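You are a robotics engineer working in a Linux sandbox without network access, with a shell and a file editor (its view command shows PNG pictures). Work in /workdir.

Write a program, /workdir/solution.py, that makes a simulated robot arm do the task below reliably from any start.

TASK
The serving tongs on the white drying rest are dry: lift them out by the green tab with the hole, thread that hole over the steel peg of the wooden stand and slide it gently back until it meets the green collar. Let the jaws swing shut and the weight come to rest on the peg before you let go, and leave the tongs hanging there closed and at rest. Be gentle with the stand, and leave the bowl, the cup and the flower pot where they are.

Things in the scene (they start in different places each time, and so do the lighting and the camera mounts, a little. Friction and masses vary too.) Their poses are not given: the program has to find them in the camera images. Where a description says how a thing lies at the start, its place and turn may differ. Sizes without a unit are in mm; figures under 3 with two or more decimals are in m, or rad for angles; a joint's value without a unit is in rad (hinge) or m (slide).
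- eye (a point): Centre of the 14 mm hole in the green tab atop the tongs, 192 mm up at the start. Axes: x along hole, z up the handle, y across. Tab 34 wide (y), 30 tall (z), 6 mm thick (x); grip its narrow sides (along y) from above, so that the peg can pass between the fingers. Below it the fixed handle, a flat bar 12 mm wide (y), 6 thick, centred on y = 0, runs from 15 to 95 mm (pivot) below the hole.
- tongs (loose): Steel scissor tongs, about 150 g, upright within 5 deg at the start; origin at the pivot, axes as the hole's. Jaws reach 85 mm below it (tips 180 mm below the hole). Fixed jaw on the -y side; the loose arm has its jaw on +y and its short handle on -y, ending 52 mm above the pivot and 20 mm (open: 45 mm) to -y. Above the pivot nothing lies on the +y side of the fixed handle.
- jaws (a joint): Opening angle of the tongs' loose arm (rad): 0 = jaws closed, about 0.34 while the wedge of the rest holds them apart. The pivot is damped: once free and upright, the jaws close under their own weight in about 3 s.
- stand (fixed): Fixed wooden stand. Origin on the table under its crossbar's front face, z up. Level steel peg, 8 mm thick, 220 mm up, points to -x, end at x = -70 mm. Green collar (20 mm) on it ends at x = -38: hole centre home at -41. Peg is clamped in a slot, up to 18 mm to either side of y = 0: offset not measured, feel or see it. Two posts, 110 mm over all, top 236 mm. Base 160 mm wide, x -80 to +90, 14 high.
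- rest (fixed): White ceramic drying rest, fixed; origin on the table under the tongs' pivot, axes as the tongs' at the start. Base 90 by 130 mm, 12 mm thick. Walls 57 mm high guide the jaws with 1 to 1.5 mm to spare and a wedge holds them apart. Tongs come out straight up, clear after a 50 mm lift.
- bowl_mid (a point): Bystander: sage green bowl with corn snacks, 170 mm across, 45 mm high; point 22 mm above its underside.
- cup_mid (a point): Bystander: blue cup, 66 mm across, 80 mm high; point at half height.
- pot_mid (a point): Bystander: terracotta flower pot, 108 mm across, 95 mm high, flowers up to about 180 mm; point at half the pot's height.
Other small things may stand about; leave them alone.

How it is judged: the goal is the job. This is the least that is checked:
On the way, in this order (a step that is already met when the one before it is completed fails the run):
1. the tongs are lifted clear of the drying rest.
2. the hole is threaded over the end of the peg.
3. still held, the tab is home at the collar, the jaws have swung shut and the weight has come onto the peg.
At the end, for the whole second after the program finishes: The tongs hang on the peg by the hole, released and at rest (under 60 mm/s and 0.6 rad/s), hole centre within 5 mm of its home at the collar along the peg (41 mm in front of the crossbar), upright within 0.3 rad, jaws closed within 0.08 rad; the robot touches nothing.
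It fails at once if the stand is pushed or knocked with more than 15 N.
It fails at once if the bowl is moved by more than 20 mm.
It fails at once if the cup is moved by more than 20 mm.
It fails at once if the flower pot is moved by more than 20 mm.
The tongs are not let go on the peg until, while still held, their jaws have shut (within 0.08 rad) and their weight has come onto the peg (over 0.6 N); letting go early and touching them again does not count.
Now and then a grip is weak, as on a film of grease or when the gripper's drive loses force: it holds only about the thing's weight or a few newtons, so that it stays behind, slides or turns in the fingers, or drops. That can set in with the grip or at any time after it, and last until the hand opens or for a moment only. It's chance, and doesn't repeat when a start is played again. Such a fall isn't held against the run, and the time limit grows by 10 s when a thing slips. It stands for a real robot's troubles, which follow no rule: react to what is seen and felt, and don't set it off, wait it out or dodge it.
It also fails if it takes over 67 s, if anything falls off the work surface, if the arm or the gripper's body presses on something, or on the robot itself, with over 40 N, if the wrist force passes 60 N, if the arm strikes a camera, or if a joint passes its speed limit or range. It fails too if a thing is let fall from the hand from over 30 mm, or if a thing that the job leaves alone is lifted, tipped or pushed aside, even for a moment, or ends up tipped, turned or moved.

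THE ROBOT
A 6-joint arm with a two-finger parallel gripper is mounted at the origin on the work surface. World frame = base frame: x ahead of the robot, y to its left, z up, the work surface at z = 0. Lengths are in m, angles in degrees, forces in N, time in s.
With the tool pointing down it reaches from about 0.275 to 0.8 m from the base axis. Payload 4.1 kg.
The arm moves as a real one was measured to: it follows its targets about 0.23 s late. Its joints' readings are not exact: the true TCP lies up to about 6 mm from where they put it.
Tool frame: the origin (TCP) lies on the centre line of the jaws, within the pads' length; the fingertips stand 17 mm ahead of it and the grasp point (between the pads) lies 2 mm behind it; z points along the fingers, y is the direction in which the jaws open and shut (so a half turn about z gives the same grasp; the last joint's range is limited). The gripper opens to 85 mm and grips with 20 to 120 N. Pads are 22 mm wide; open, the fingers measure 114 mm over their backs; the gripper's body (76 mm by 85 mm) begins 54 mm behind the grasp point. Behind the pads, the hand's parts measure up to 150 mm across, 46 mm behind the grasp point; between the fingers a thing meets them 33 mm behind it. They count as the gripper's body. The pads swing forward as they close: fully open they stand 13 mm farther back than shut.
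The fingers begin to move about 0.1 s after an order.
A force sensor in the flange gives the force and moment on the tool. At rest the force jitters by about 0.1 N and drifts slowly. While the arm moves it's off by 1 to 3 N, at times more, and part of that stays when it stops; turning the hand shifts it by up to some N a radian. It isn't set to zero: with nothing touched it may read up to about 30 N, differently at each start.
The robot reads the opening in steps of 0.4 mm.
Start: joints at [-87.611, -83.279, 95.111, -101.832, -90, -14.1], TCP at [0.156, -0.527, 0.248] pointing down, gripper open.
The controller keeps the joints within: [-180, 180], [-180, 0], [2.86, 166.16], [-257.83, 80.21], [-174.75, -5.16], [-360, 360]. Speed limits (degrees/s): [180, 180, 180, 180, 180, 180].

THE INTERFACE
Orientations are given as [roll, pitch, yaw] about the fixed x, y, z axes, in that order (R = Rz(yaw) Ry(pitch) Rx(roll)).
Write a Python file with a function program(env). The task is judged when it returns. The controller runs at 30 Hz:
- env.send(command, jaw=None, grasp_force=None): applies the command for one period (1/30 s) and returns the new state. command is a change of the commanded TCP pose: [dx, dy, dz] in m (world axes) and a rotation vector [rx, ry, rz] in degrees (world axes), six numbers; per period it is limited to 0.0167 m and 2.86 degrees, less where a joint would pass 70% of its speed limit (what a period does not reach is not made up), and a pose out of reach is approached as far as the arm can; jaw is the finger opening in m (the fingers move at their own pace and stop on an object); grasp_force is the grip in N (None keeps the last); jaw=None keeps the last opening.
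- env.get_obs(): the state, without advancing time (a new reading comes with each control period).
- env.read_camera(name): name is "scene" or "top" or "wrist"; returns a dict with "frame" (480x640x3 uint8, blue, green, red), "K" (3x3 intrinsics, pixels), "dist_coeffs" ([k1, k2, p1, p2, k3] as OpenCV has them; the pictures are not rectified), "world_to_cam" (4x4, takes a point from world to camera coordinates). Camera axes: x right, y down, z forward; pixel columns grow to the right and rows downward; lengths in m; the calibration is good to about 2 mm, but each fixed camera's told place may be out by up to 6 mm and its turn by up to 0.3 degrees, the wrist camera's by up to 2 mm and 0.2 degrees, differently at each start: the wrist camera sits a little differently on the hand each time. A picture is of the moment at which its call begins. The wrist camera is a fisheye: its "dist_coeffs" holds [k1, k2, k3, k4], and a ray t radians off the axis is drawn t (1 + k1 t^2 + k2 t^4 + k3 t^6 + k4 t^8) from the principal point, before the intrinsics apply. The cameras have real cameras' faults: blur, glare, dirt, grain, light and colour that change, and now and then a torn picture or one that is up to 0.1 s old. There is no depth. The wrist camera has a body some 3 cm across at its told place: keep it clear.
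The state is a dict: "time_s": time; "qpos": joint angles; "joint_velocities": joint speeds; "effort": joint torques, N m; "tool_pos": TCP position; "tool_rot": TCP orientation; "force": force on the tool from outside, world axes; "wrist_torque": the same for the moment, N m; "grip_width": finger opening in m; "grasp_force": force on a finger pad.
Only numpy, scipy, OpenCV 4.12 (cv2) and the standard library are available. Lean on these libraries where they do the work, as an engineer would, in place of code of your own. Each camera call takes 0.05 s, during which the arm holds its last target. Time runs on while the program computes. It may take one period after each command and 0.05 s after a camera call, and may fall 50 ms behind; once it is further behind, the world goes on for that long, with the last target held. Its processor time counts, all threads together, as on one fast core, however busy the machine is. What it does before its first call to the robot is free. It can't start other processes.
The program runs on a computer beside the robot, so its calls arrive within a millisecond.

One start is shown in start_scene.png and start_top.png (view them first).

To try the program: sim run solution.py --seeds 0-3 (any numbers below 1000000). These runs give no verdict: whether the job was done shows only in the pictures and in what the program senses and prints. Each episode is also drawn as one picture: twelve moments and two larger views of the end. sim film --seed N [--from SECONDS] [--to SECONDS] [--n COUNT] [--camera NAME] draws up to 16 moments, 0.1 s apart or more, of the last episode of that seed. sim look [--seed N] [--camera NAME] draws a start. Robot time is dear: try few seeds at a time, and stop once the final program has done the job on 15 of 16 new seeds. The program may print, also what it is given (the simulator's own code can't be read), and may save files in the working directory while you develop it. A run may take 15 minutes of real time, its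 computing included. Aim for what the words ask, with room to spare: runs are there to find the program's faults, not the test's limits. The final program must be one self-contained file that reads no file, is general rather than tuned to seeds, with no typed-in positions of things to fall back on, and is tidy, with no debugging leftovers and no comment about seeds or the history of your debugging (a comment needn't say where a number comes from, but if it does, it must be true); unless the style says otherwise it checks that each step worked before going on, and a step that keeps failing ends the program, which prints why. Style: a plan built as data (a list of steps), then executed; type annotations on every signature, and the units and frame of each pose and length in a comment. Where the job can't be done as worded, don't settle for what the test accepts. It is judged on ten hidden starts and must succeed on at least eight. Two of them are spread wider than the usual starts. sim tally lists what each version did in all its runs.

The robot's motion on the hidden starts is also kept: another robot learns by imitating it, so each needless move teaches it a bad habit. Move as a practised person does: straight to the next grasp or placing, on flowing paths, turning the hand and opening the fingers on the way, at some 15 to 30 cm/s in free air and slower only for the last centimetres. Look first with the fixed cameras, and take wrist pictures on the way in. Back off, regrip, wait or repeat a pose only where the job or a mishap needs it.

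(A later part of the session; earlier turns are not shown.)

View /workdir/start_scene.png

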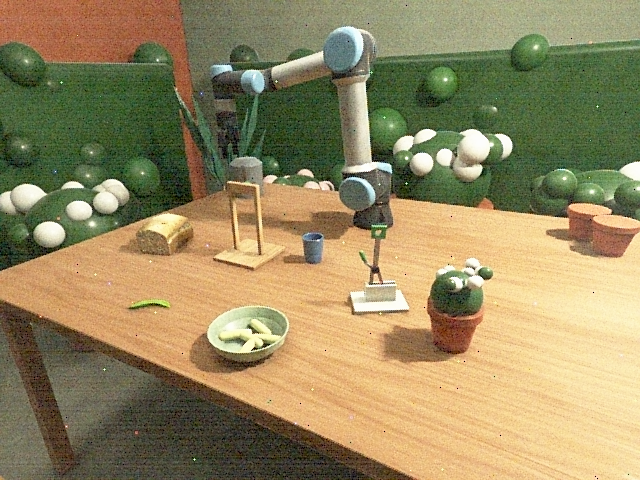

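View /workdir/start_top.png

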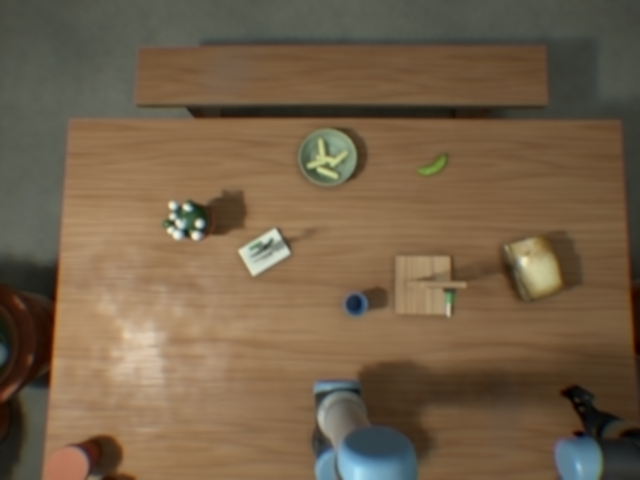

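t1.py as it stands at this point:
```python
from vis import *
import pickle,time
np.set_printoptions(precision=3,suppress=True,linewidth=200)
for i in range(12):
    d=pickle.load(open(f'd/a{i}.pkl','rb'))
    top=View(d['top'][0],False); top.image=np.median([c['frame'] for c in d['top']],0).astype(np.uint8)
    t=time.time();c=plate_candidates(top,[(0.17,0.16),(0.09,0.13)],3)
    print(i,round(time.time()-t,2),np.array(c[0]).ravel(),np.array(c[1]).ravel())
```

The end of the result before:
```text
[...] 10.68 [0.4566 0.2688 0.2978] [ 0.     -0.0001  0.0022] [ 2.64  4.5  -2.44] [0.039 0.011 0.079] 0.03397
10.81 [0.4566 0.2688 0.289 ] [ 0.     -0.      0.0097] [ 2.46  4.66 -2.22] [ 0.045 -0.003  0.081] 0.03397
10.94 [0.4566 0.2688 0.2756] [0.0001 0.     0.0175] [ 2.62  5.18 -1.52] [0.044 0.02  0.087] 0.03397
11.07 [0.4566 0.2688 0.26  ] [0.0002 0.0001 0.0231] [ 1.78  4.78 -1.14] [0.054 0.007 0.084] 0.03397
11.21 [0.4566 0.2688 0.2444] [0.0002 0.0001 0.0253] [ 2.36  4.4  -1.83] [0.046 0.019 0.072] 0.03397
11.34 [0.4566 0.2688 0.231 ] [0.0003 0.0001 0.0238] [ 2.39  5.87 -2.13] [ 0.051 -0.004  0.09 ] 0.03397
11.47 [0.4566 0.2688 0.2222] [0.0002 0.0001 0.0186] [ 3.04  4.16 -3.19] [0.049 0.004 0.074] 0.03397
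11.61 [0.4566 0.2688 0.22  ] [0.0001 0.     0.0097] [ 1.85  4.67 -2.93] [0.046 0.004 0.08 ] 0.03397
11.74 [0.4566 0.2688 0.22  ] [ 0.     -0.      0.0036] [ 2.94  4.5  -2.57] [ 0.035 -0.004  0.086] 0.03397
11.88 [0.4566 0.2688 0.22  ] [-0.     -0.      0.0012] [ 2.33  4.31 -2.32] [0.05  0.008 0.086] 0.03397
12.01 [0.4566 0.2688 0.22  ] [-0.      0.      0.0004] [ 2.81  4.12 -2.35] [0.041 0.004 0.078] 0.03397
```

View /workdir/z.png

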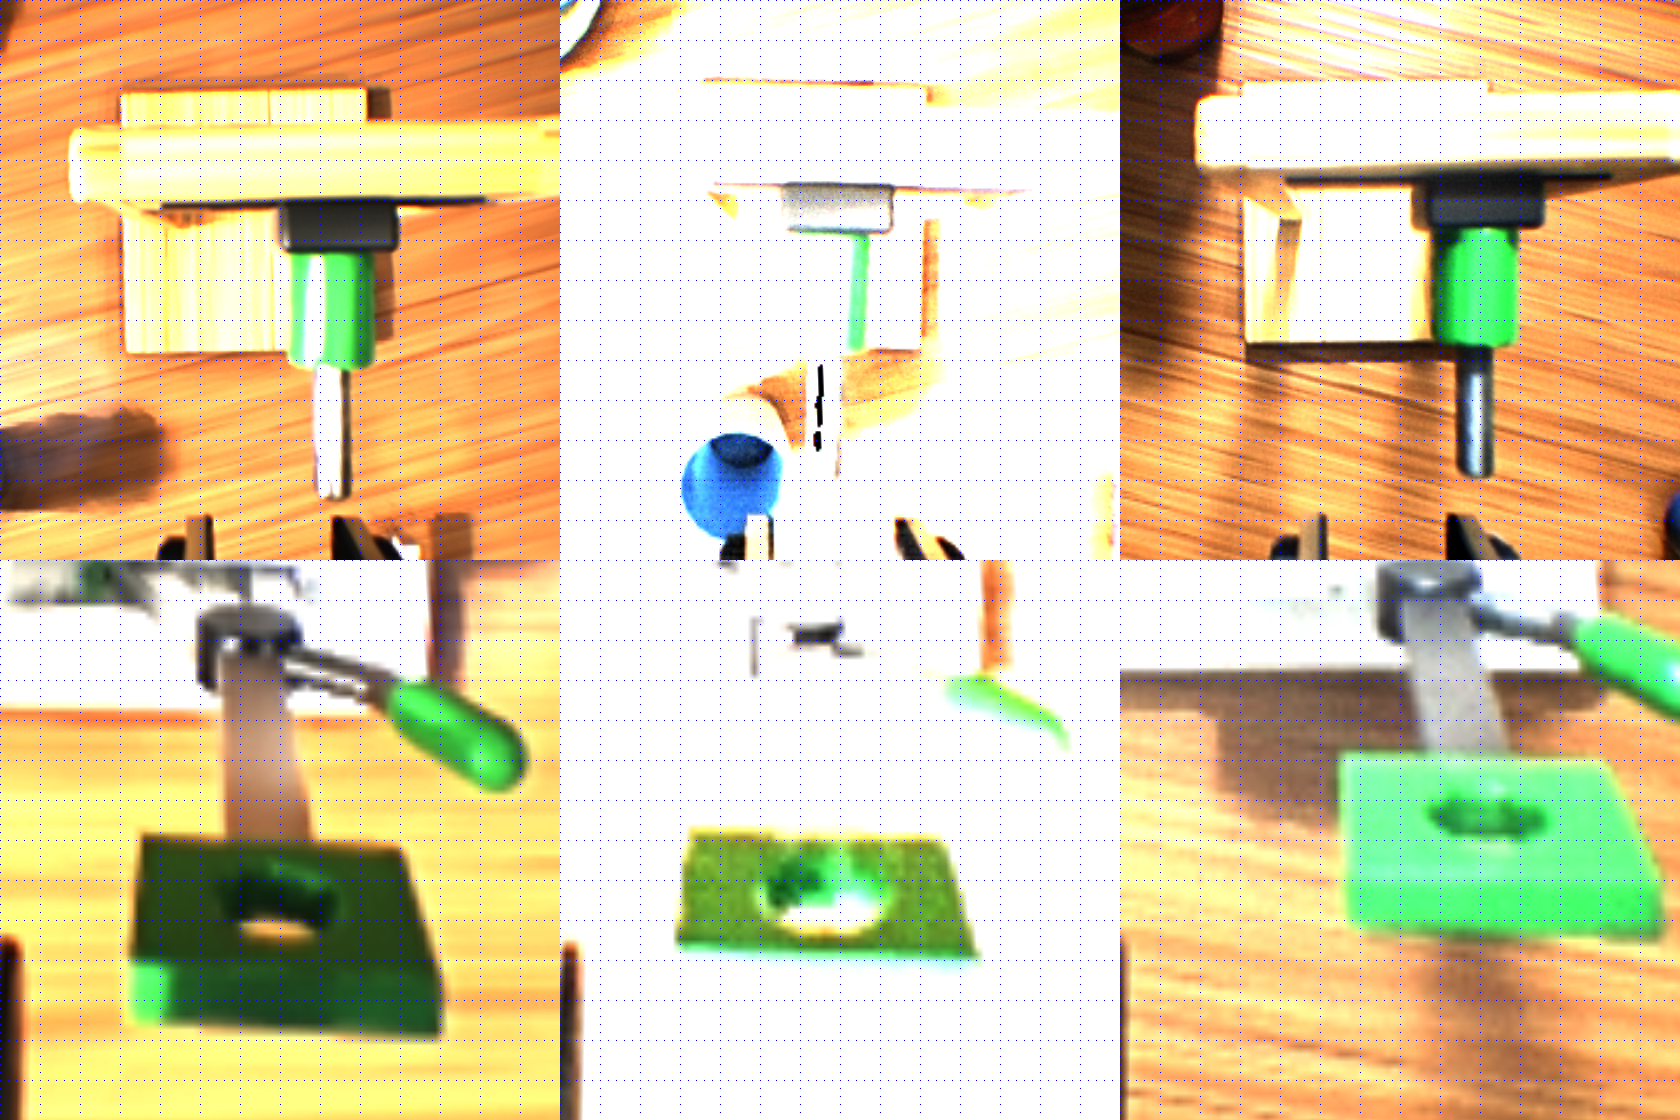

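```bash
cd /workdir; cat > p1.py <<'E'
"""Take the tongs from the drying rest and hang them on the peg of the stand.

Units: lengths in m, angles in rad, forces in N, times in s, picture positions in pixels.
Frames:
  world  robot base: x ahead, y to the left, z up, table at z = 0.
  tab    centre of the hole: x along the hole, y across the tab, z up the handle.
  peg    on the peg's axis at the face of the collar: x towards the crossbar, z up.
  plate  on the table under the middle of a base plate, axes as the stand's or the rest's.
  hand   at the TCP: x towards the wrist camera, y along the jaws, z up the wrist
         (the tool frame after a half turn about x).
"""
from __future__ import annotations

from dataclasses import dataclass, field
from typing import Any, Callable, Sequence

import cv2
import numpy as np
from scipy.ndimage import maximum_filter
from scipy.optimize import least_squares
from scipy.spatial.transform import Rotation

cv2.setNumThreads(1)
Array = np.ndarray
Vector = Sequence[float] | Array

HOLE_HEIGHT = 0.192  # m, world z of the hole while the tongs stand in the rest
PEG_HEIGHT = 0.220  # m, world z of the peg's axis
PEG_END = -0.032  # m, peg x of the peg's free end
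HOME = -0.003  # m, peg x of the hole's centre when the tab meets the collar


# ---------------------------------------------------------------- geometry

@dataclass(frozen=True)
class Pose:
    """A frame within its parent frame."""
    pos: Array  # m, parent frame
    rot: Array  # 3x3, columns are this frame's axes in the parent frame

    @staticmethod
    def level(pos: Vector, yaw: float = 0.0) -> Pose:
        """Upright frame at pos (m, parent frame), turned by yaw (rad) about z."""
        return Pose(np.array(pos, float), Rotation.from_rotvec([0, 0, yaw]).as_matrix())

    @property
    def yaw(self) -> float:
        """Heading (rad) about the parent's z, taken from the y axis."""
        return float(np.arctan2(-self.rot[0, 1], self.rot[1, 1]))

    def at(self, points: Vector) -> Array:
        """Points (m) from this frame to the parent frame."""
        return np.asarray(points) @ self.rot.T + self.pos

    def moved(self, shift: Vector, turn: Vector = (0, 0, 0)) -> Pose:
        """This frame shifted (m) and turned (rotation vector, rad) in its own axes."""
        return Pose(self.at(shift), self.rot @ cv2.Rodrigues(np.array(turn, float))[0])

    def raised(self, height: float) -> Pose:
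        """This frame shifted by height (m) along the parent's z."""
        return Pose(self.pos + [0, 0, height], self.rot)

    def inverse(self) -> Pose:
        return Pose(-self.pos @ self.rot, self.rot.T)

    def __matmul__(self, child: Pose) -> Pose:
        return Pose(self.at(child.pos), self.rot @ child.rot)


@dataclass(frozen=True)
class Shape:
    """What a thing looks like; all in m, in the thing's own frame."""
    boxes: Sequence[Vector]  # x0, x1, y0, y1, z0, z1
    green: Sequence[Vector]  # points that look green
    spacing: float  # between the points that are sampled on its edges
    rods: Sequence[Vector] = ()  # x0, x1, radius: cylinders about the x axis
    bores: Sequence[Vector] = ()  # x0, x1, radius: holes about the x axis

    def outline(self, eye: Array) -> Array:
        """Edge points seen from eye, each paired with one just further along: 2 x N x 3 (m, own frame)."""
        boxes = np.reshape(self.boxes, (-1, 3, 2))
        lines = []
        for box in boxes:
            facing = np.c_[eye < box[:, 0], eye > box[:, 1]]
            for along, side_a, side_b in np.ndindex(3, 2, 2):
                a, b = (along + 1) % 3, (along + 2) % 3
                if facing[a, side_a] or facing[b, side_b]:
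                    ends = box.T.copy()
                    ends[:, a], ends[:, b] = box[a, side_a], box[b, side_b]
                    lines.append(ends)
        bearing = np.arctan2(eye[2], eye[1])
        for x0, x1, radius in self.rods:
            rim = arc(x0, radius, bearing + np.linspace(-1, 1, 5) * np.arccos(radius / np.hypot(*eye[1:])))
            lines += [*zip(rim, rim[1:]), *((p, np.r_[x1, p[1:]]) for p in rim[[0, -1]])]
        for x0, x1, radius in self.bores:
            rim = arc(x1 if eye[0] > 0 else x0, radius, np.linspace(0, 2 * np.pi, 25))
            lines += zip(rim, rim[1:])
        points, tangents = [], []
        for start, end in lines:
            length = np.linalg.norm(end - start)
            count = max(1, round(length / self.spacing))
            points.append(start + np.outer((np.arange(count) + 0.5) / count, end - start))
            tangents.append(np.tile((end - start) / length, (count, 1)))
        points, tangents = np.vstack(points), np.vstack(tangents)
        cores = boxes + [3e-4, -3e-4]
        cuts = (cores - points[:, None, :, None]) / (eye - points + 1e-12)[:, None, :, None]
        hidden = (np.maximum(cuts.min(3).max(2), 0) < cuts.max(3).min(2)).any(1)
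        return np.stack([points, points + 1e-4 * tangents])[:, ~hidden]


def arc(x: float, radius: float, angles: Array) -> Array:
    """Points (m) on a circle about the x axis, at the given angles (rad) from y."""
    return np.c_[np.full(len(angles), x), radius * np.cos(angles), radius * np.sin(angles)]


TAB = Shape(  # tab frame
    boxes=[(-0.003, 0.003, -0.017, 0.017, -0.015, 0.015)],
    bores=[(-0.003, 0.003, 0.007)],
    green=[(0.003, y, z) for y in (-0.014, -0.01, 0.01, 0.014) for z in (-0.01, 0.0, 0.01)],
    spacing=0.0015)
PEG = Shape(  # peg frame: clamp block and middle of the crossbar, collar and peg
    boxes=[(0.028, 0.038, -0.013, 0.013, -0.012, 0.012)],
    rods=[(0.0, 0.028, 0.010), (PEG_END, 0.0, 0.004)],
    green=[(x, y, 0.0) for x in (0.004, 0.013, 0.022) for y in (-0.007, 0.0, 0.007)],
    spacing=0.0015)
PEG_ON_PLATE = (-0.043, 0.0, PEG_HEIGHT)  # m, plate frame, with the peg in the middle of its slot
STAND = Shape(  # plate frame: base, posts, crossbar
    boxes=[(-0.085, 0.085, -0.08, 0.08, 0.0, 0.014), (-0.005, 0.011, -0.055, -0.039, 0.014, 0.236),
           (-0.005, 0.011, 0.039, 0.055, 0.014, 0.236), (-0.005, 0.011, -0.039, 0.039, 0.204, 0.236)],
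    green=[(-0.029, y, PEG_HEIGHT) for y in (-0.018, -0.006, 0.006, 0.018)],
    spacing=0.01)
TAB_ON_PLATE = (0.0, -0.012, HOLE_HEIGHT)  # m, plate frame
REST = Shape(  # plate frame: base, and the handle and tab of the tongs
    boxes=[(-0.045, 0.045, -0.065, 0.065, 0.0, 0.012), (-0.003, 0.003, -0.018, -0.006, 0.097, 0.177),
           (-0.003, 0.003, -0.029, 0.005, 0.177, 0.207)],
    green=[(0.0, y, z) for y in (-0.023, -0.001) for z in (0.183, 0.201)],
    spacing=0.007)


# ---------------------------------------------------------------- vision

@dataclass(frozen=True)
class View:
    """A picture with its calibration."""
    image: Array
    intrinsics: Array
    distortion: Array
    camera: Pose  # m, world
    fisheye: bool

    @staticmethod
    def take(env: Any, name: str, count: int = 1) -> View:
        """One picture, or the median of several to be rid of grain and tears."""
        shots = [env.read_camera(name) for _ in range(count)]
        image = np.sort([s["frame"] for s in shots], 0)[count // 2] if count > 1 else shots[0]["frame"]
        to_camera = np.asarray(shots[0]["world_to_cam"])
        return View(image, np.asarray(shots[0]["K"]), np.asarray(shots[0]["dist_coeffs"]),
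                    Pose(to_camera[:3, 3], to_camera[:3, :3]).inverse(), name == "wrist")

    def project(self, points: Array) -> Array:
        """Pixels of points (m, world), for arrays of any shape."""
        local = (points - self.camera.pos) @ self.camera.rot
        flat = local[..., :2] / np.maximum(local[..., 2:], 1e-3)
        radius = np.linalg.norm(flat, axis=-1, keepdims=True) + 1e-12
        drawn = np.arctan(radius) if self.fisheye else radius
        radial = self.distortion[[3, 2, 1, 0] if self.fisheye else [4, 1, 0]]
        flat = flat * drawn / radius * np.polyval([*radial, 1], drawn ** 2)
        return flat * np.diag(self.intrinsics)[:2] + self.intrinsics[:2, 2]

    def draw(self, shape: Shape, pose: Pose) -> tuple[Array, Array, Array]:
        """Edge points (m, own frame) of a shape at pose (world), their pixels and their normals."""
        pairs = shape.outline(pose.inverse().at(self.camera.pos))
        pixels, ahead = self.project(pose.at(pairs))
        normals = (ahead - pixels)[:, ::-1] * [1, -1]
        return pairs[0], pixels, normals / (np.linalg.norm(normals, axis=1, keepdims=True) + 1e-12)


def sample(image: Array, pixels: Array) -> Array:
    """Picture values at a rows x columns x 2 array of pixel positions."""
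    return cv2.remap(image, pixels.astype(np.float32), None, cv2.INTER_LINEAR, borderMode=cv2.BORDER_REPLICATE)


def greenness(colours: Array) -> Array:
    """From 0 for wood, steel and white to 1 for green paint."""
    blue, green, red = np.moveaxis(colours.astype(np.float32), -1, 0)
    return np.clip((green - np.maximum(red, blue)) / (green + 20) / 0.12, 0, 1)


def contrast(colours: Array) -> Array:
    """Log brightness and two colour ratios, whose steps depend little on the lighting."""
    mix = np.float32([[0, 1, 0], [-1.5, 0, 1.5], [0, -2, 2]])
    return cv2.transform(np.log(colours.astype(np.float32) + 40), mix)


def edge_field(image: Array) -> Array:
    """Per pixel, the cosine and sine of twice the gradient's direction, scaled by a strength under 1."""
    smooth = cv2.GaussianBlur(contrast(image), (0, 0), 1.0)
    gx, gy = cv2.Sobel(smooth, -1, 1, 0, scale=1 / 8), cv2.Sobel(smooth, -1, 0, 1, scale=1 / 8)
    xx, yy, xy = (cv2.transform(p, np.ones((1, 3))) for p in (gx * gx, gy * gy, gx * gy))
    return np.dstack([xx - yy, 2 * xy]) / (xx + yy + 0.03 ** 2)[..., None]


def grid(x: float, y: float, z: float, step: float) -> Array:
    """All shifts (m) of up to x, y and z to either side, step (m) apart."""
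    axes = [step * np.arange(-round(r / step), round(r / step) + 1) for r in (x, y, z)]
    return np.stack(np.meshgrid(*axes), -1).reshape(-1, 3)


def search(view: View, shape: Shape, pose: Pose, shifts: Array) -> tuple[Pose, float]:
    """The best of pose's (world) shifts (m, own frame), and how well its edges and green match."""
    points, _, normals = view.draw(shape, pose)
    pixels = view.project(pose.at(points + shifts[:, None]))
    size = np.array(view.image.shape[1::-1])
    low = np.clip(pixels.min((0, 1)) - 5, 0, size - 10).astype(int)
    high = np.clip(pixels.max((0, 1)) + 6, low + 10, size).astype(int)
    edges = sample(edge_field(view.image[low[1]:high[1], low[0]:high[0]]), pixels - low)
    wanted = np.c_[normals[:, 0] ** 2 - normals[:, 1] ** 2, 2 * normals.prod(1)]
    green = greenness(sample(view.image, view.project(pose.at(np.array(shape.green) + shifts[:, None]))))
    scores = 0.75 * np.einsum("spc,pc->s", edges, wanted) / len(points) + 0.25 * green.mean(1)
    return pose.moved(shifts[scores.argmax()]), float(scores.max())


def refine(view: View, shape: Shape, pose: Pose, freedom: Vector) -> Pose:
    """Pull pose (world) onto the nearest edges; freedom is its likely error (3 m, 3 rad, own frame)."""
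    points, pixels, normals = view.draw(shape, pose)
    steps = np.arange(-3.5, 3.6, 0.25)  # pixels along the normals
    profiles = contrast(sample(view.image, pixels[:, None] + steps[:, None] * normals[:, None]))
    profiles = cv2.GaussianBlur(profiles, (7, 1), 0)
    slopes = np.linalg.norm(profiles[:, 4:] - profiles[:, :-4], axis=2)
    peaks = slopes.argmax(1)
    weights = np.minimum(slopes.max(1) / 0.06, 1) * (peaks > 0) * (peaks < slopes.shape[1] - 1)
    found = pixels + steps[peaks + 2, None] * normals
    basis = np.diag(freedom)[np.flatnonzero(freedom)]

    def misfit(change: Array) -> Array:
        drawn = view.project(pose.moved(*np.split(change @ basis, 2)).at(points))
        return np.r_[0.5 * weights * ((drawn - found) * normals).sum(1), 0.5 * change]

    best = least_squares(misfit, np.zeros(len(basis)), loss="soft_l1", f_scale=0.3, max_nfev=8)
    return pose.moved(*np.split(best.x @ basis, 2))


def plate_candidates(top: View, shape: Shape) -> list[Pose]:
    """The plate frames (m, world) at which the top picture best shows the shape's base plate."""
    cell = 0.005  # m per cell of the table map
    base = np.array(shape.boxes[0])
    table = np.dstack([*np.meshgrid(np.arange(0.1, 0.95, cell), np.arange(-0.65, 0.65, cell), base[5])])
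    edges = edge_field(sample(top.image, top.project(table)))
    corners = np.c_[base[[0, 1, 1, 0]], base[[2, 2, 3, 3]], np.zeros(4)] / cell
    yaws = np.radians(np.arange(-90, 90, 5))
    scores = []
    for yaw in yaws:
        kernel = np.zeros((51, 51), np.float32)
        drawn = np.rint(16 * Pose.level((25, 25, 0), yaw).at(corners)[:, :2]).astype(int)
        for side in range(4):
            cv2.line(kernel, drawn[side - 1], drawn[side], -1 if side % 2 else 1, shift=4)
        aligned = edges @ np.float32([np.cos(2 * yaw), np.sin(2 * yaw)])
        scores.append(cv2.filter2D(aligned, -1, kernel / np.abs(kernel).sum(), borderType=cv2.BORDER_CONSTANT))
    best, which = np.max(scores, 0), np.argmax(scores, 0)
    peaks = sorted(map(tuple, np.argwhere(best == maximum_filter(best, 9))), key=best.__getitem__)[-4:]
    return [Pose.level(table[peak] * [1, 1, 0], yaws[which[peak]]) for peak in peaks]


def find_fixture(top: View, scene: View, shape: Shape, turns: int) -> tuple[Pose, float]:
    """Plate frame (m, world) and match of a thing whose base looks the same at so many turns."""
    rated = []
    for plate in plate_candidates(top, shape):
        for turn in range(turns):
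            turned = plate.moved((0, 0, 0), (0, 0, 2 * np.pi * turn / turns))
            pose, from_top = search(top, shape, turned, grid(0.003, 0.003, 0, 0.003))
            across_view = grid(0.015, 0.015, 0, 0.003) @ scene.camera.rot.T @ pose.rot
            rated.append((pose, (from_top + search(scene, shape, pose, across_view)[1]) / 2))
    pose, score = rated[np.argmax([score for _, score in rated])]
    print('   ',np.sort([s for _,s in rated])[-3:].round(2)) #DBG
    return refine(top, shape, pose, (0.005, 0.005, 0, 0, 0, 0.1)), score

E
cat > dev.py <<'E'
import pickle,time,glob,numpy as np,cv2
np.set_printoptions(precision=4,suppress=True,linewidth=200)
class Fake:
    def __init__(s,l): s.l=list(l)
    def read_camera(s,n): return s.l.pop(0)
def crop(v,shape,pose,r=50,S=300):
    _,p,_=v.draw(shape,pose); c=(p.min(0)+p.max(0))/2; k=S/2/r
    M=np.array([[k,0,S/2-k*c[0]],[0,k,S/2-k*c[1]]]); im=cv2.warpAffine(v.image,M,(S,S),flags=cv2.INTER_CUBIC)
    for q in p: cv2.circle(im,tuple(np.rint(q*k+M[:,2]).astype(int)),1,(255,0,255),-1)
    return im
def mos(ims,c):
    ims=list(ims)+[ims[0]*0]*(-len(ims)%c)
    return np.vstack([np.hstack(ims[i:i+c]) for i in range(0,len(ims),c)])
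E
cat > t1.py <<'E'
from p1 import *
from dev import *
ims=[]
for i in range(12):
    d=pickle.load(open(f'd/a{i}.pkl','rb'));t=time.time()
    top=View.take(Fake(d['top']),'top',3);sc=View.take(Fake(d['scene']),'scene',3);t1=time.time()
    s,a=find_fixture(top,sc,STAND,4);r,b=find_fixture(top,sc,REST,2)
    peg,c=search(top,PEG,s.moved(PEG_ON_PLATE),grid(0,0.02,0,0.001))
    print(i,round(t1-t,2),round(time.time()-t,2),s.pos,np.degrees(s.yaw).round(1),round(a,2),r.pos,np.degrees(r.yaw).round(1),round(b,2),s.inverse().at(peg.pos),c)
    if i<3:
        ims+=[crop(top,STAND,s),crop(sc,STAND,s,70),crop(top,REST,r,35),crop(sc,REST,r,60)]
        e=pickle.load(open('d/e%d.pkl'%[3247962,797108,245628][i],'rb'))
        for k,sh,p in((1,TAB,r.moved(TAB_ON_PLATE)),(2,TAB,r.moved(TAB_ON_PLATE)),(4,PEG,peg),(5,PEG,peg)):
            v=View.take(Fake([e['w'][k][1]]),'wrist');t=time.time()
            q,c=search(v,sh,p,grid(.02,.02,0,.0015));t1=time.time();q=refine(v,sh,q,(.003,.003,.004,0,0,.03))
            print('   w',k,round(c,2),p.inverse().at(q.pos)*1e3,np.degrees(q.yaw-p.yaw).round(2),round(t1-t,3),round(time.time()-t1,3))
            if k in(2,5): ims.append(crop(v,sh,q,35 if k==2 else 80))
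            if k==2:
                b,_=search(v,REST,r,grid(.02,.02,0,.002)); b=refine(v,Shape(REST.boxes[:1],REST.green,.004),b,(.005,.005,0,0,0,.05)); print('      tab on plate',b.inverse().at(q.pos))
cv2.imwrite('z.png',mos(ims,6))
E
python3 t1.py
```

View /workdir/z.png

```text
    [0.23 0.36 0.49]
    [0.23 0.56 0.69]
0 0.04 0.43 [ 0.5631 -0.1131  0.    ] -16.5 0.49 [0.6291 0.2471 0.    ] -0.7 0.69 [-0.043  0.006  0.22 ] 0.4438309145659435
   w 1 0.42 [-8.3055  1.2573 -4.1686] -0.39 0.023 0.005
   w 2 0.66 [-7.4405  1.4635  0.6408] -1.33 0.022 0.005
      tab on plate [-0.004  -0.0059  0.1926]
   w 4 0.02 [-3.8414 -4.6279 -6.4403] 1.12 0.027 0.006
   w 5 0.4 [-4.0837 -2.8026 -0.3716] -0.36 0.027 0.005
    [0.22 0.4  0.48]
    [0.3  0.53 0.68]
1 0.03 0.41 [0.5569 0.2948 0.    ] 14.8 0.48 [ 0.4532 -0.0981  0.    ] 9.8 0.68 [-0.043 -0.007  0.22 ] 0.46520954751078614
   w 1 0.72 [ 2.0272 -3.94   14.9416] 0.26 0.02 0.006
   w 2 0.85 [ 1.4269 -4.5817  8.766 ] 0.08 0.018 0.005
      tab on plate [ 0.0009 -0.0076  0.2008]
   w 4 0.62 [ -0.6158 -11.224   -5.8964] 0.95 0.026 0.006
   w 5 0.65 [ -0.1223 -10.4676   1.0349] 1.71 0.025 0.005
    [0.28 0.42 0.55]
    [0.26 0.53 0.69]
2 0.03 0.42 [ 0.5701 -0.2272  0.    ] -14.0 0.55 [0.6577 0.267  0.    ] -0.6 0.69 [-0.043 -0.004  0.22 ] 0.4520104887160111
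   w 1 0.67 [-9.0165  3.1696 -1.4792] -1.56 0.019 0.005
   w 2 0.78 [-8.9704  3.7033  2.0983] -2.87 0.018 0.005
      tab on plate [-0.0022 -0.0066  0.1941]
   w 4 0.58 [-7.9274 -3.7102  0.5312] -0.06 0.029 0.006
   w 5 0.64 [-8.1439 -4.0702  0.8062] -0.79 0.028 0.006
    [0.19 0.43 0.48]
    [0.25 0.58 0.7 ]
3 0.03 0.42 [0.4446 0.2131 0.    ] 3.5 0.48 [ 0.4169 -0.1599  0.    ] 6.3 0.7 [-0.043  0.01   0.22 ] 0.5188703001727688
    [0.31 0.37 0.47]
    [0.31 0.54 0.72]
4 0.03 0.41 [ 0.5305 -0.0843  0.    ] -14.2 0.47 [0.589  0.2992 0.    ] -1.3 0.72 [-0.043  0.017  0.22 ] 0.5008577990508485
    [0.21 0.36 0.44]
    [0.29 0.59 0.67]
5 0.03 0.42 [0.4154 0.2278 0.    ] -8.3 0.44 [ 0.4564 -0.147   0.    ] -24.7 0.67 [-0.043  0.013  0.22 ] 0.5675313357079101
    [0.27 0.38 0.43]
    [0.31 0.44 0.58]
6 0.03 0.42 [ 0.5399 -0.1953  0.    ] -4.0 0.43 [0.5421 0.1937 0.    ] 11.1 0.58 [-0.043  0.01   0.22 ] 0.4146088806023709
    [0.23 0.37 0.44]
    [0.28 0.59 0.65]
7 0.03 0.41 [0.5761 0.1466 0.    ] -9.4 0.44 [ 0.4906 -0.2602  0.    ] -14.4 0.65 [-0.043  0.003  0.22 ] 0.3537883906704398
    [0.19 0.4  0.51]
    [0.25 0.56 0.65]
8 0.03 0.41 [ 0.5013 -0.1612  0.    ] 8.9 0.51 [0.4914 0.1535 0.    ] -23.9 0.65 [-0.043  0.01   0.22 ] 0.5038864085475144
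    [0.22 0.32 0.36]
    [0.29 0.55 0.66]
9 0.04 0.42 [0.5029 0.1228 0.    ] 9.4 0.36 [ 0.6078 -0.1918  0.    ] 31.7 0.66 [-0.043  0.017  0.22 ] 0.48079537364514957
    [0.23 0.42 0.49]
    [0.29 0.42 0.56]
10 0.04 0.42 [ 0.5328 -0.2965  0.    ] -11.5 0.49 [0.4849 0.2643 0.    ] 30.0 0.56 [-0.043  0.008  0.22 ] 0.394883496493392
    [0.21 0.38 0.53]
    [0.29 0.48 0.64]
11 0.03 0.42 [ 0.4959 -0.2747  0.    ] -14.6 0.53 [0.461  0.1378 0.    ] -4.0 0.64 [-0.043 -0.019  0.22 ] 0.44493313734912066
```

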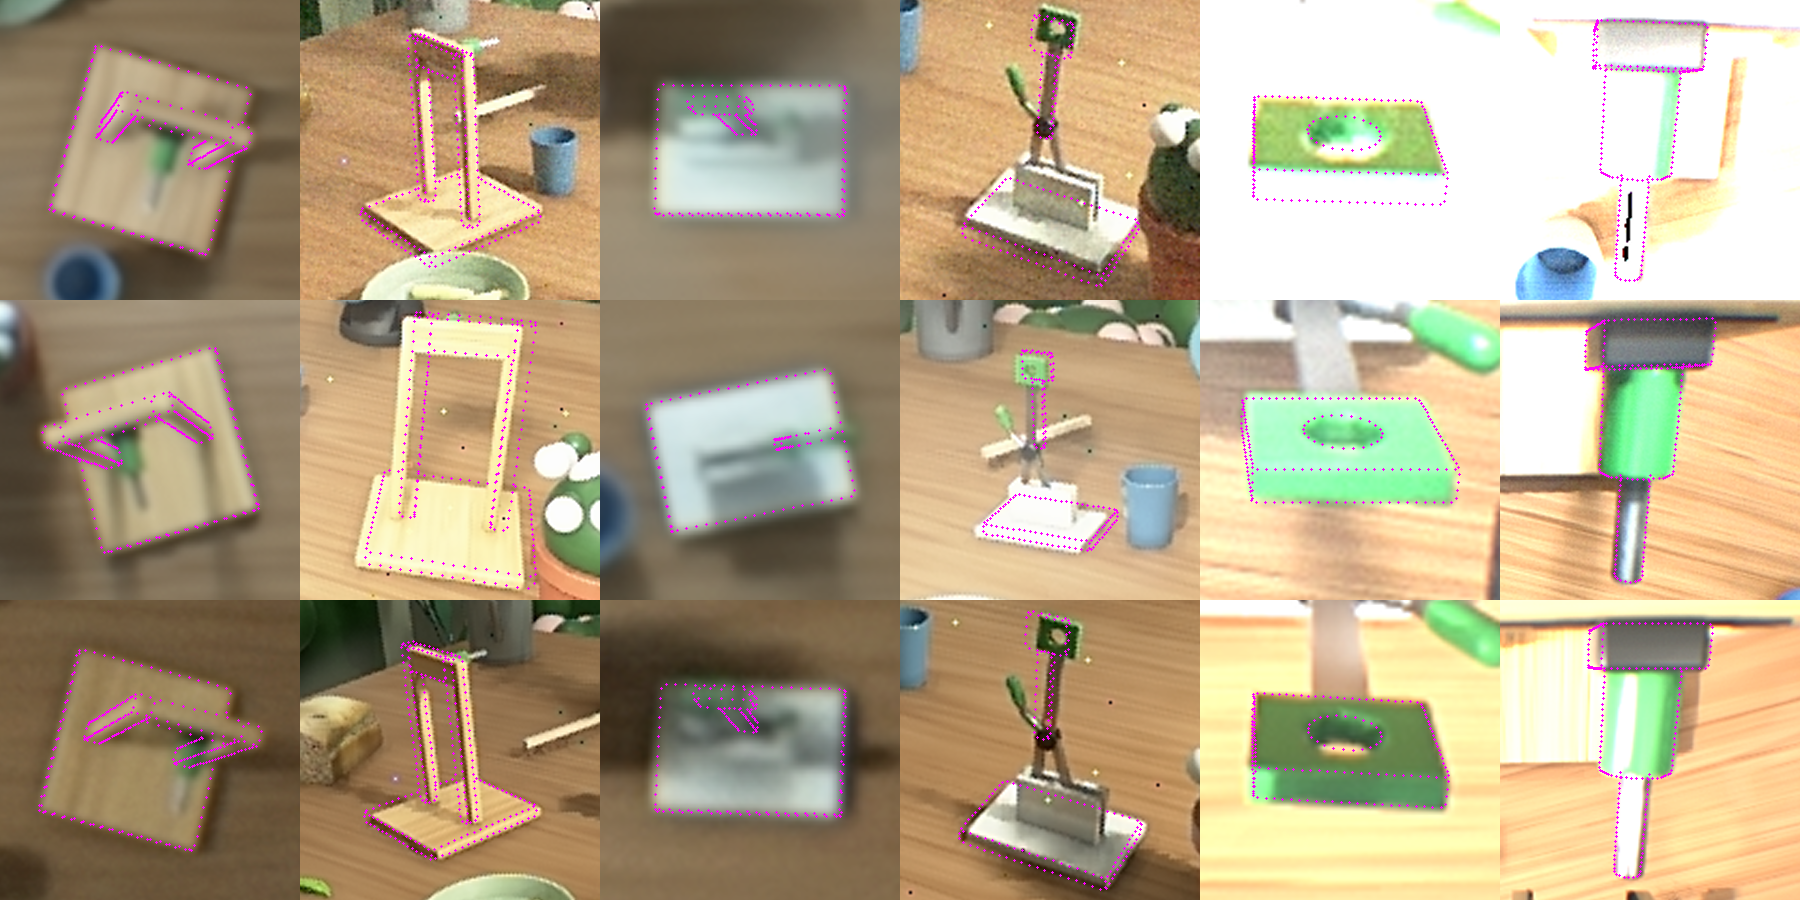

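```bash
cd /workdir; cat > t2.py <<'E'
from p1 import *
from dev import *
ims=[]
T=Shape(boxes=[*TAB.boxes,(-.003,.003,-.006,.006,-.085,-.015)],green=TAB.green,spacing=.002,bores=TAB.bores)
B=Shape(REST.boxes[:1],REST.green,.004)
for i in range(12):
    d=pickle.load(open(f'd/a{i}.pkl','rb'))
    top=View.take(Fake(d['top']),'top',3);sc=View.take(Fake(d['scene']),'scene',3)
    r,b=find_fixture(top,sc,REST,2)
    vs=[sc]
    if i<3:
        e=pickle.load(open('d/e%d.pkl'%[3247962,797108,245628][i],'rb')); vs.append(View.take(Fake([e['w'][2][1]]),'wrist'))
    for v in vs:
        b,_=search(v,B,r,grid(.02,.02,0,.002)); b=refine(v,B,b,(.005,.005,0,0,0,.05))
        q,c=search(v,T,b.moved(TAB_ON_PLATE),grid(.02,.02,0,.0015))
        for k in range(3): q=refine(v,T,q,(.003,.003,0,.06,.06,.03))
        print(i,v.fisheye,b.inverse().at(q.pos),b.inverse().at(q.at([0,0,-.095])),Rotation.from_matrix((b.inverse()@q).rot).as_rotvec(degrees=True))
        ims.append(crop(v,T,q,45))
cv2.imwrite('z.png',mos(ims,5))
E
python3 t2.py | grep -v '^ '
```

View /workdir/z.png

```text
0 False [ 0.0022 -0.0088  0.192 ] [ 0.0037 -0.012   0.0971] [-1.909  -0.8972  0.8321]
0 True [-0.0044 -0.0062  0.192 ] [-0.0048 -0.0091  0.0971] [-1.7778  0.2261 -1.0882]
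1 False [ 0.0019 -0.0052  0.192 ] [ 0.0156 -0.0028  0.098 ] [ 1.2439 -8.2843  3.0643]
1 True [-0.0028 -0.0058  0.192 ] [ 0.0039 -0.0088  0.0973] [-1.832  -4.0413  1.2338]
2 False [ 0.0067 -0.0063  0.1919] [-0.0077 -0.0159  0.0985] [-5.875   8.7077 -0.5467]
2 True [-0.0033 -0.0069  0.192 ] [-0.002  -0.0116  0.0971] [-2.8241 -0.786  -0.237 ]
3 False [ 0.0069 -0.0031  0.1921] [ 0.0194 -0.0009  0.0979] [ 1.7935 -7.4652 -7.119 ]
4 False [ 0.0067 -0.0076  0.192 ] [ 0.0075 -0.0124  0.0971] [-2.9075 -0.4657  1.2236]
5 False [-0.0005 -0.0091  0.1921] [ 0.0164 -0.0005  0.099 ] [  6.5045  -9.5274 -14.6703]
6 False [-0.0038 -0.0084  0.1921] [ 0.0149 -0.0107  0.0989] [ -1.8863 -11.2923   4.7989]
7 False [ 0.0054 -0.006   0.1922] [0.0213 0.001  0.0988] [  5.5133  -9.0365 -15.5144]
8 False [-0.0028 -0.0068  0.1917] [ 0.0179 -0.0066  0.099 ] [  0.4311 -12.5362  -2.7177]
9 False [ 0.0009 -0.0068  0.192 ] [ 0.0173 -0.0087  0.0985] [-1.2464 -9.9449  1.6577]
10 False [ 0.0009 -0.0081  0.1921] [ 0.0033 -0.0116  0.0972] [-2.0774 -1.5336 -3.4946]
11 False [ 0.0034 -0.0062  0.1921] [ 0.0175 -0.0067  0.0982] [-0.8654 -8.4926  7.5103]
```

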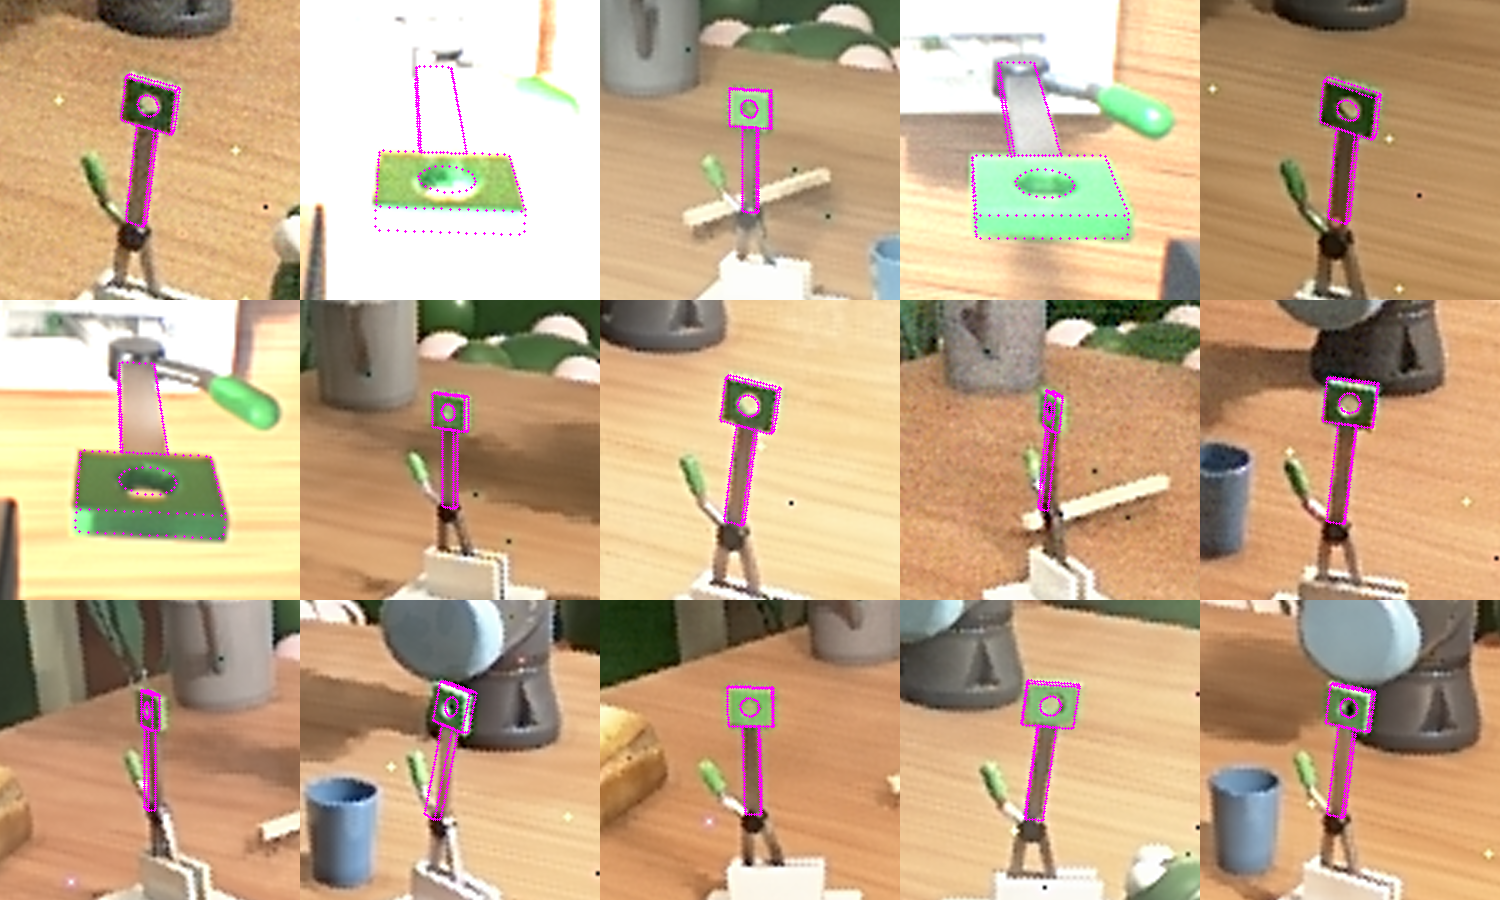

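```bash
cd /workdir; cat > t3.py <<'E'
from p1 import *
from dev import *
for i in range(12):
    d=pickle.load(open(f'd/a{i}.pkl','rb'))
    top=View.take(Fake(d['top']),'top',3);sc=View.take(Fake(d['scene']),'scene',3)
    s,b=find_fixture(top,sc,STAND,4)
    vs=[top]
    if i<3: vs.append(View.take(Fake([pickle.load(open('d/e%d.pkl'%[3247962,797108,245628][i],'rb'))['w'][5][1]]),'wrist'))
    for v in vs[:2 if i==0 else 1]:
        G=np.dstack([*np.meshgrid(np.arange(-.3,.1,.002),np.arange(-.4,.4,.002),.07 if v is top else .08)])
        c=sample(v.image,v.project(s.at(G))).astype(np.float32); m=((c[...,0]-c[...,2])/(c[...,0]+20)>.15).astype(np.uint8)
        n,l,st,ce=cv2.connectedComponentsWithStats(m);k=1+np.argmin(abs(st[1:,4]-900))
        print(i,G[l==k].mean(0),G[l==k].max(0),st[k,4])
E
python3 t3.py | grep -v '^ '
```

```text
0 [-0.1454  0.031   0.07  ] [-0.116  0.062  0.07 ] 779
0 [-0.1491  0.0324  0.08  ] [-0.122  0.058  0.08 ] 573
1 [-0.2131 -0.2271  0.07  ] [-0.184 -0.198  0.07 ] 730
2 [-0.1679  0.1894  0.07  ] [-0.14   0.218  0.07 ] 671
3 [-0.2875 -0.1867  0.07  ] [-0.272 -0.132  0.07 ] 750
4 [-0.1572  0.0979  0.07  ] [-0.132  0.126  0.07 ] 604
5 [-0.0132 -0.2118  0.07  ] [ 0.02  -0.178  0.07 ] 896
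6 [-0.1065  0.2189  0.07  ] [-0.08   0.246  0.07 ] 625
7 [-0.143 -0.167  0.07 ] [-0.116 -0.138  0.07 ] 647
8 [-0.0503  0.1923  0.07  ] [-0.022  0.222  0.07 ] 691
9 [-0.0996 -0.1453  0.07  ] [-0.072 -0.118  0.07 ] 609
10 [-0.1602  0.2419  0.07  ] [-0.134  0.27   0.07 ] 635
11 [-0.1811  0.2382  0.07  ] [-0.158  0.264  0.07 ] 555
```

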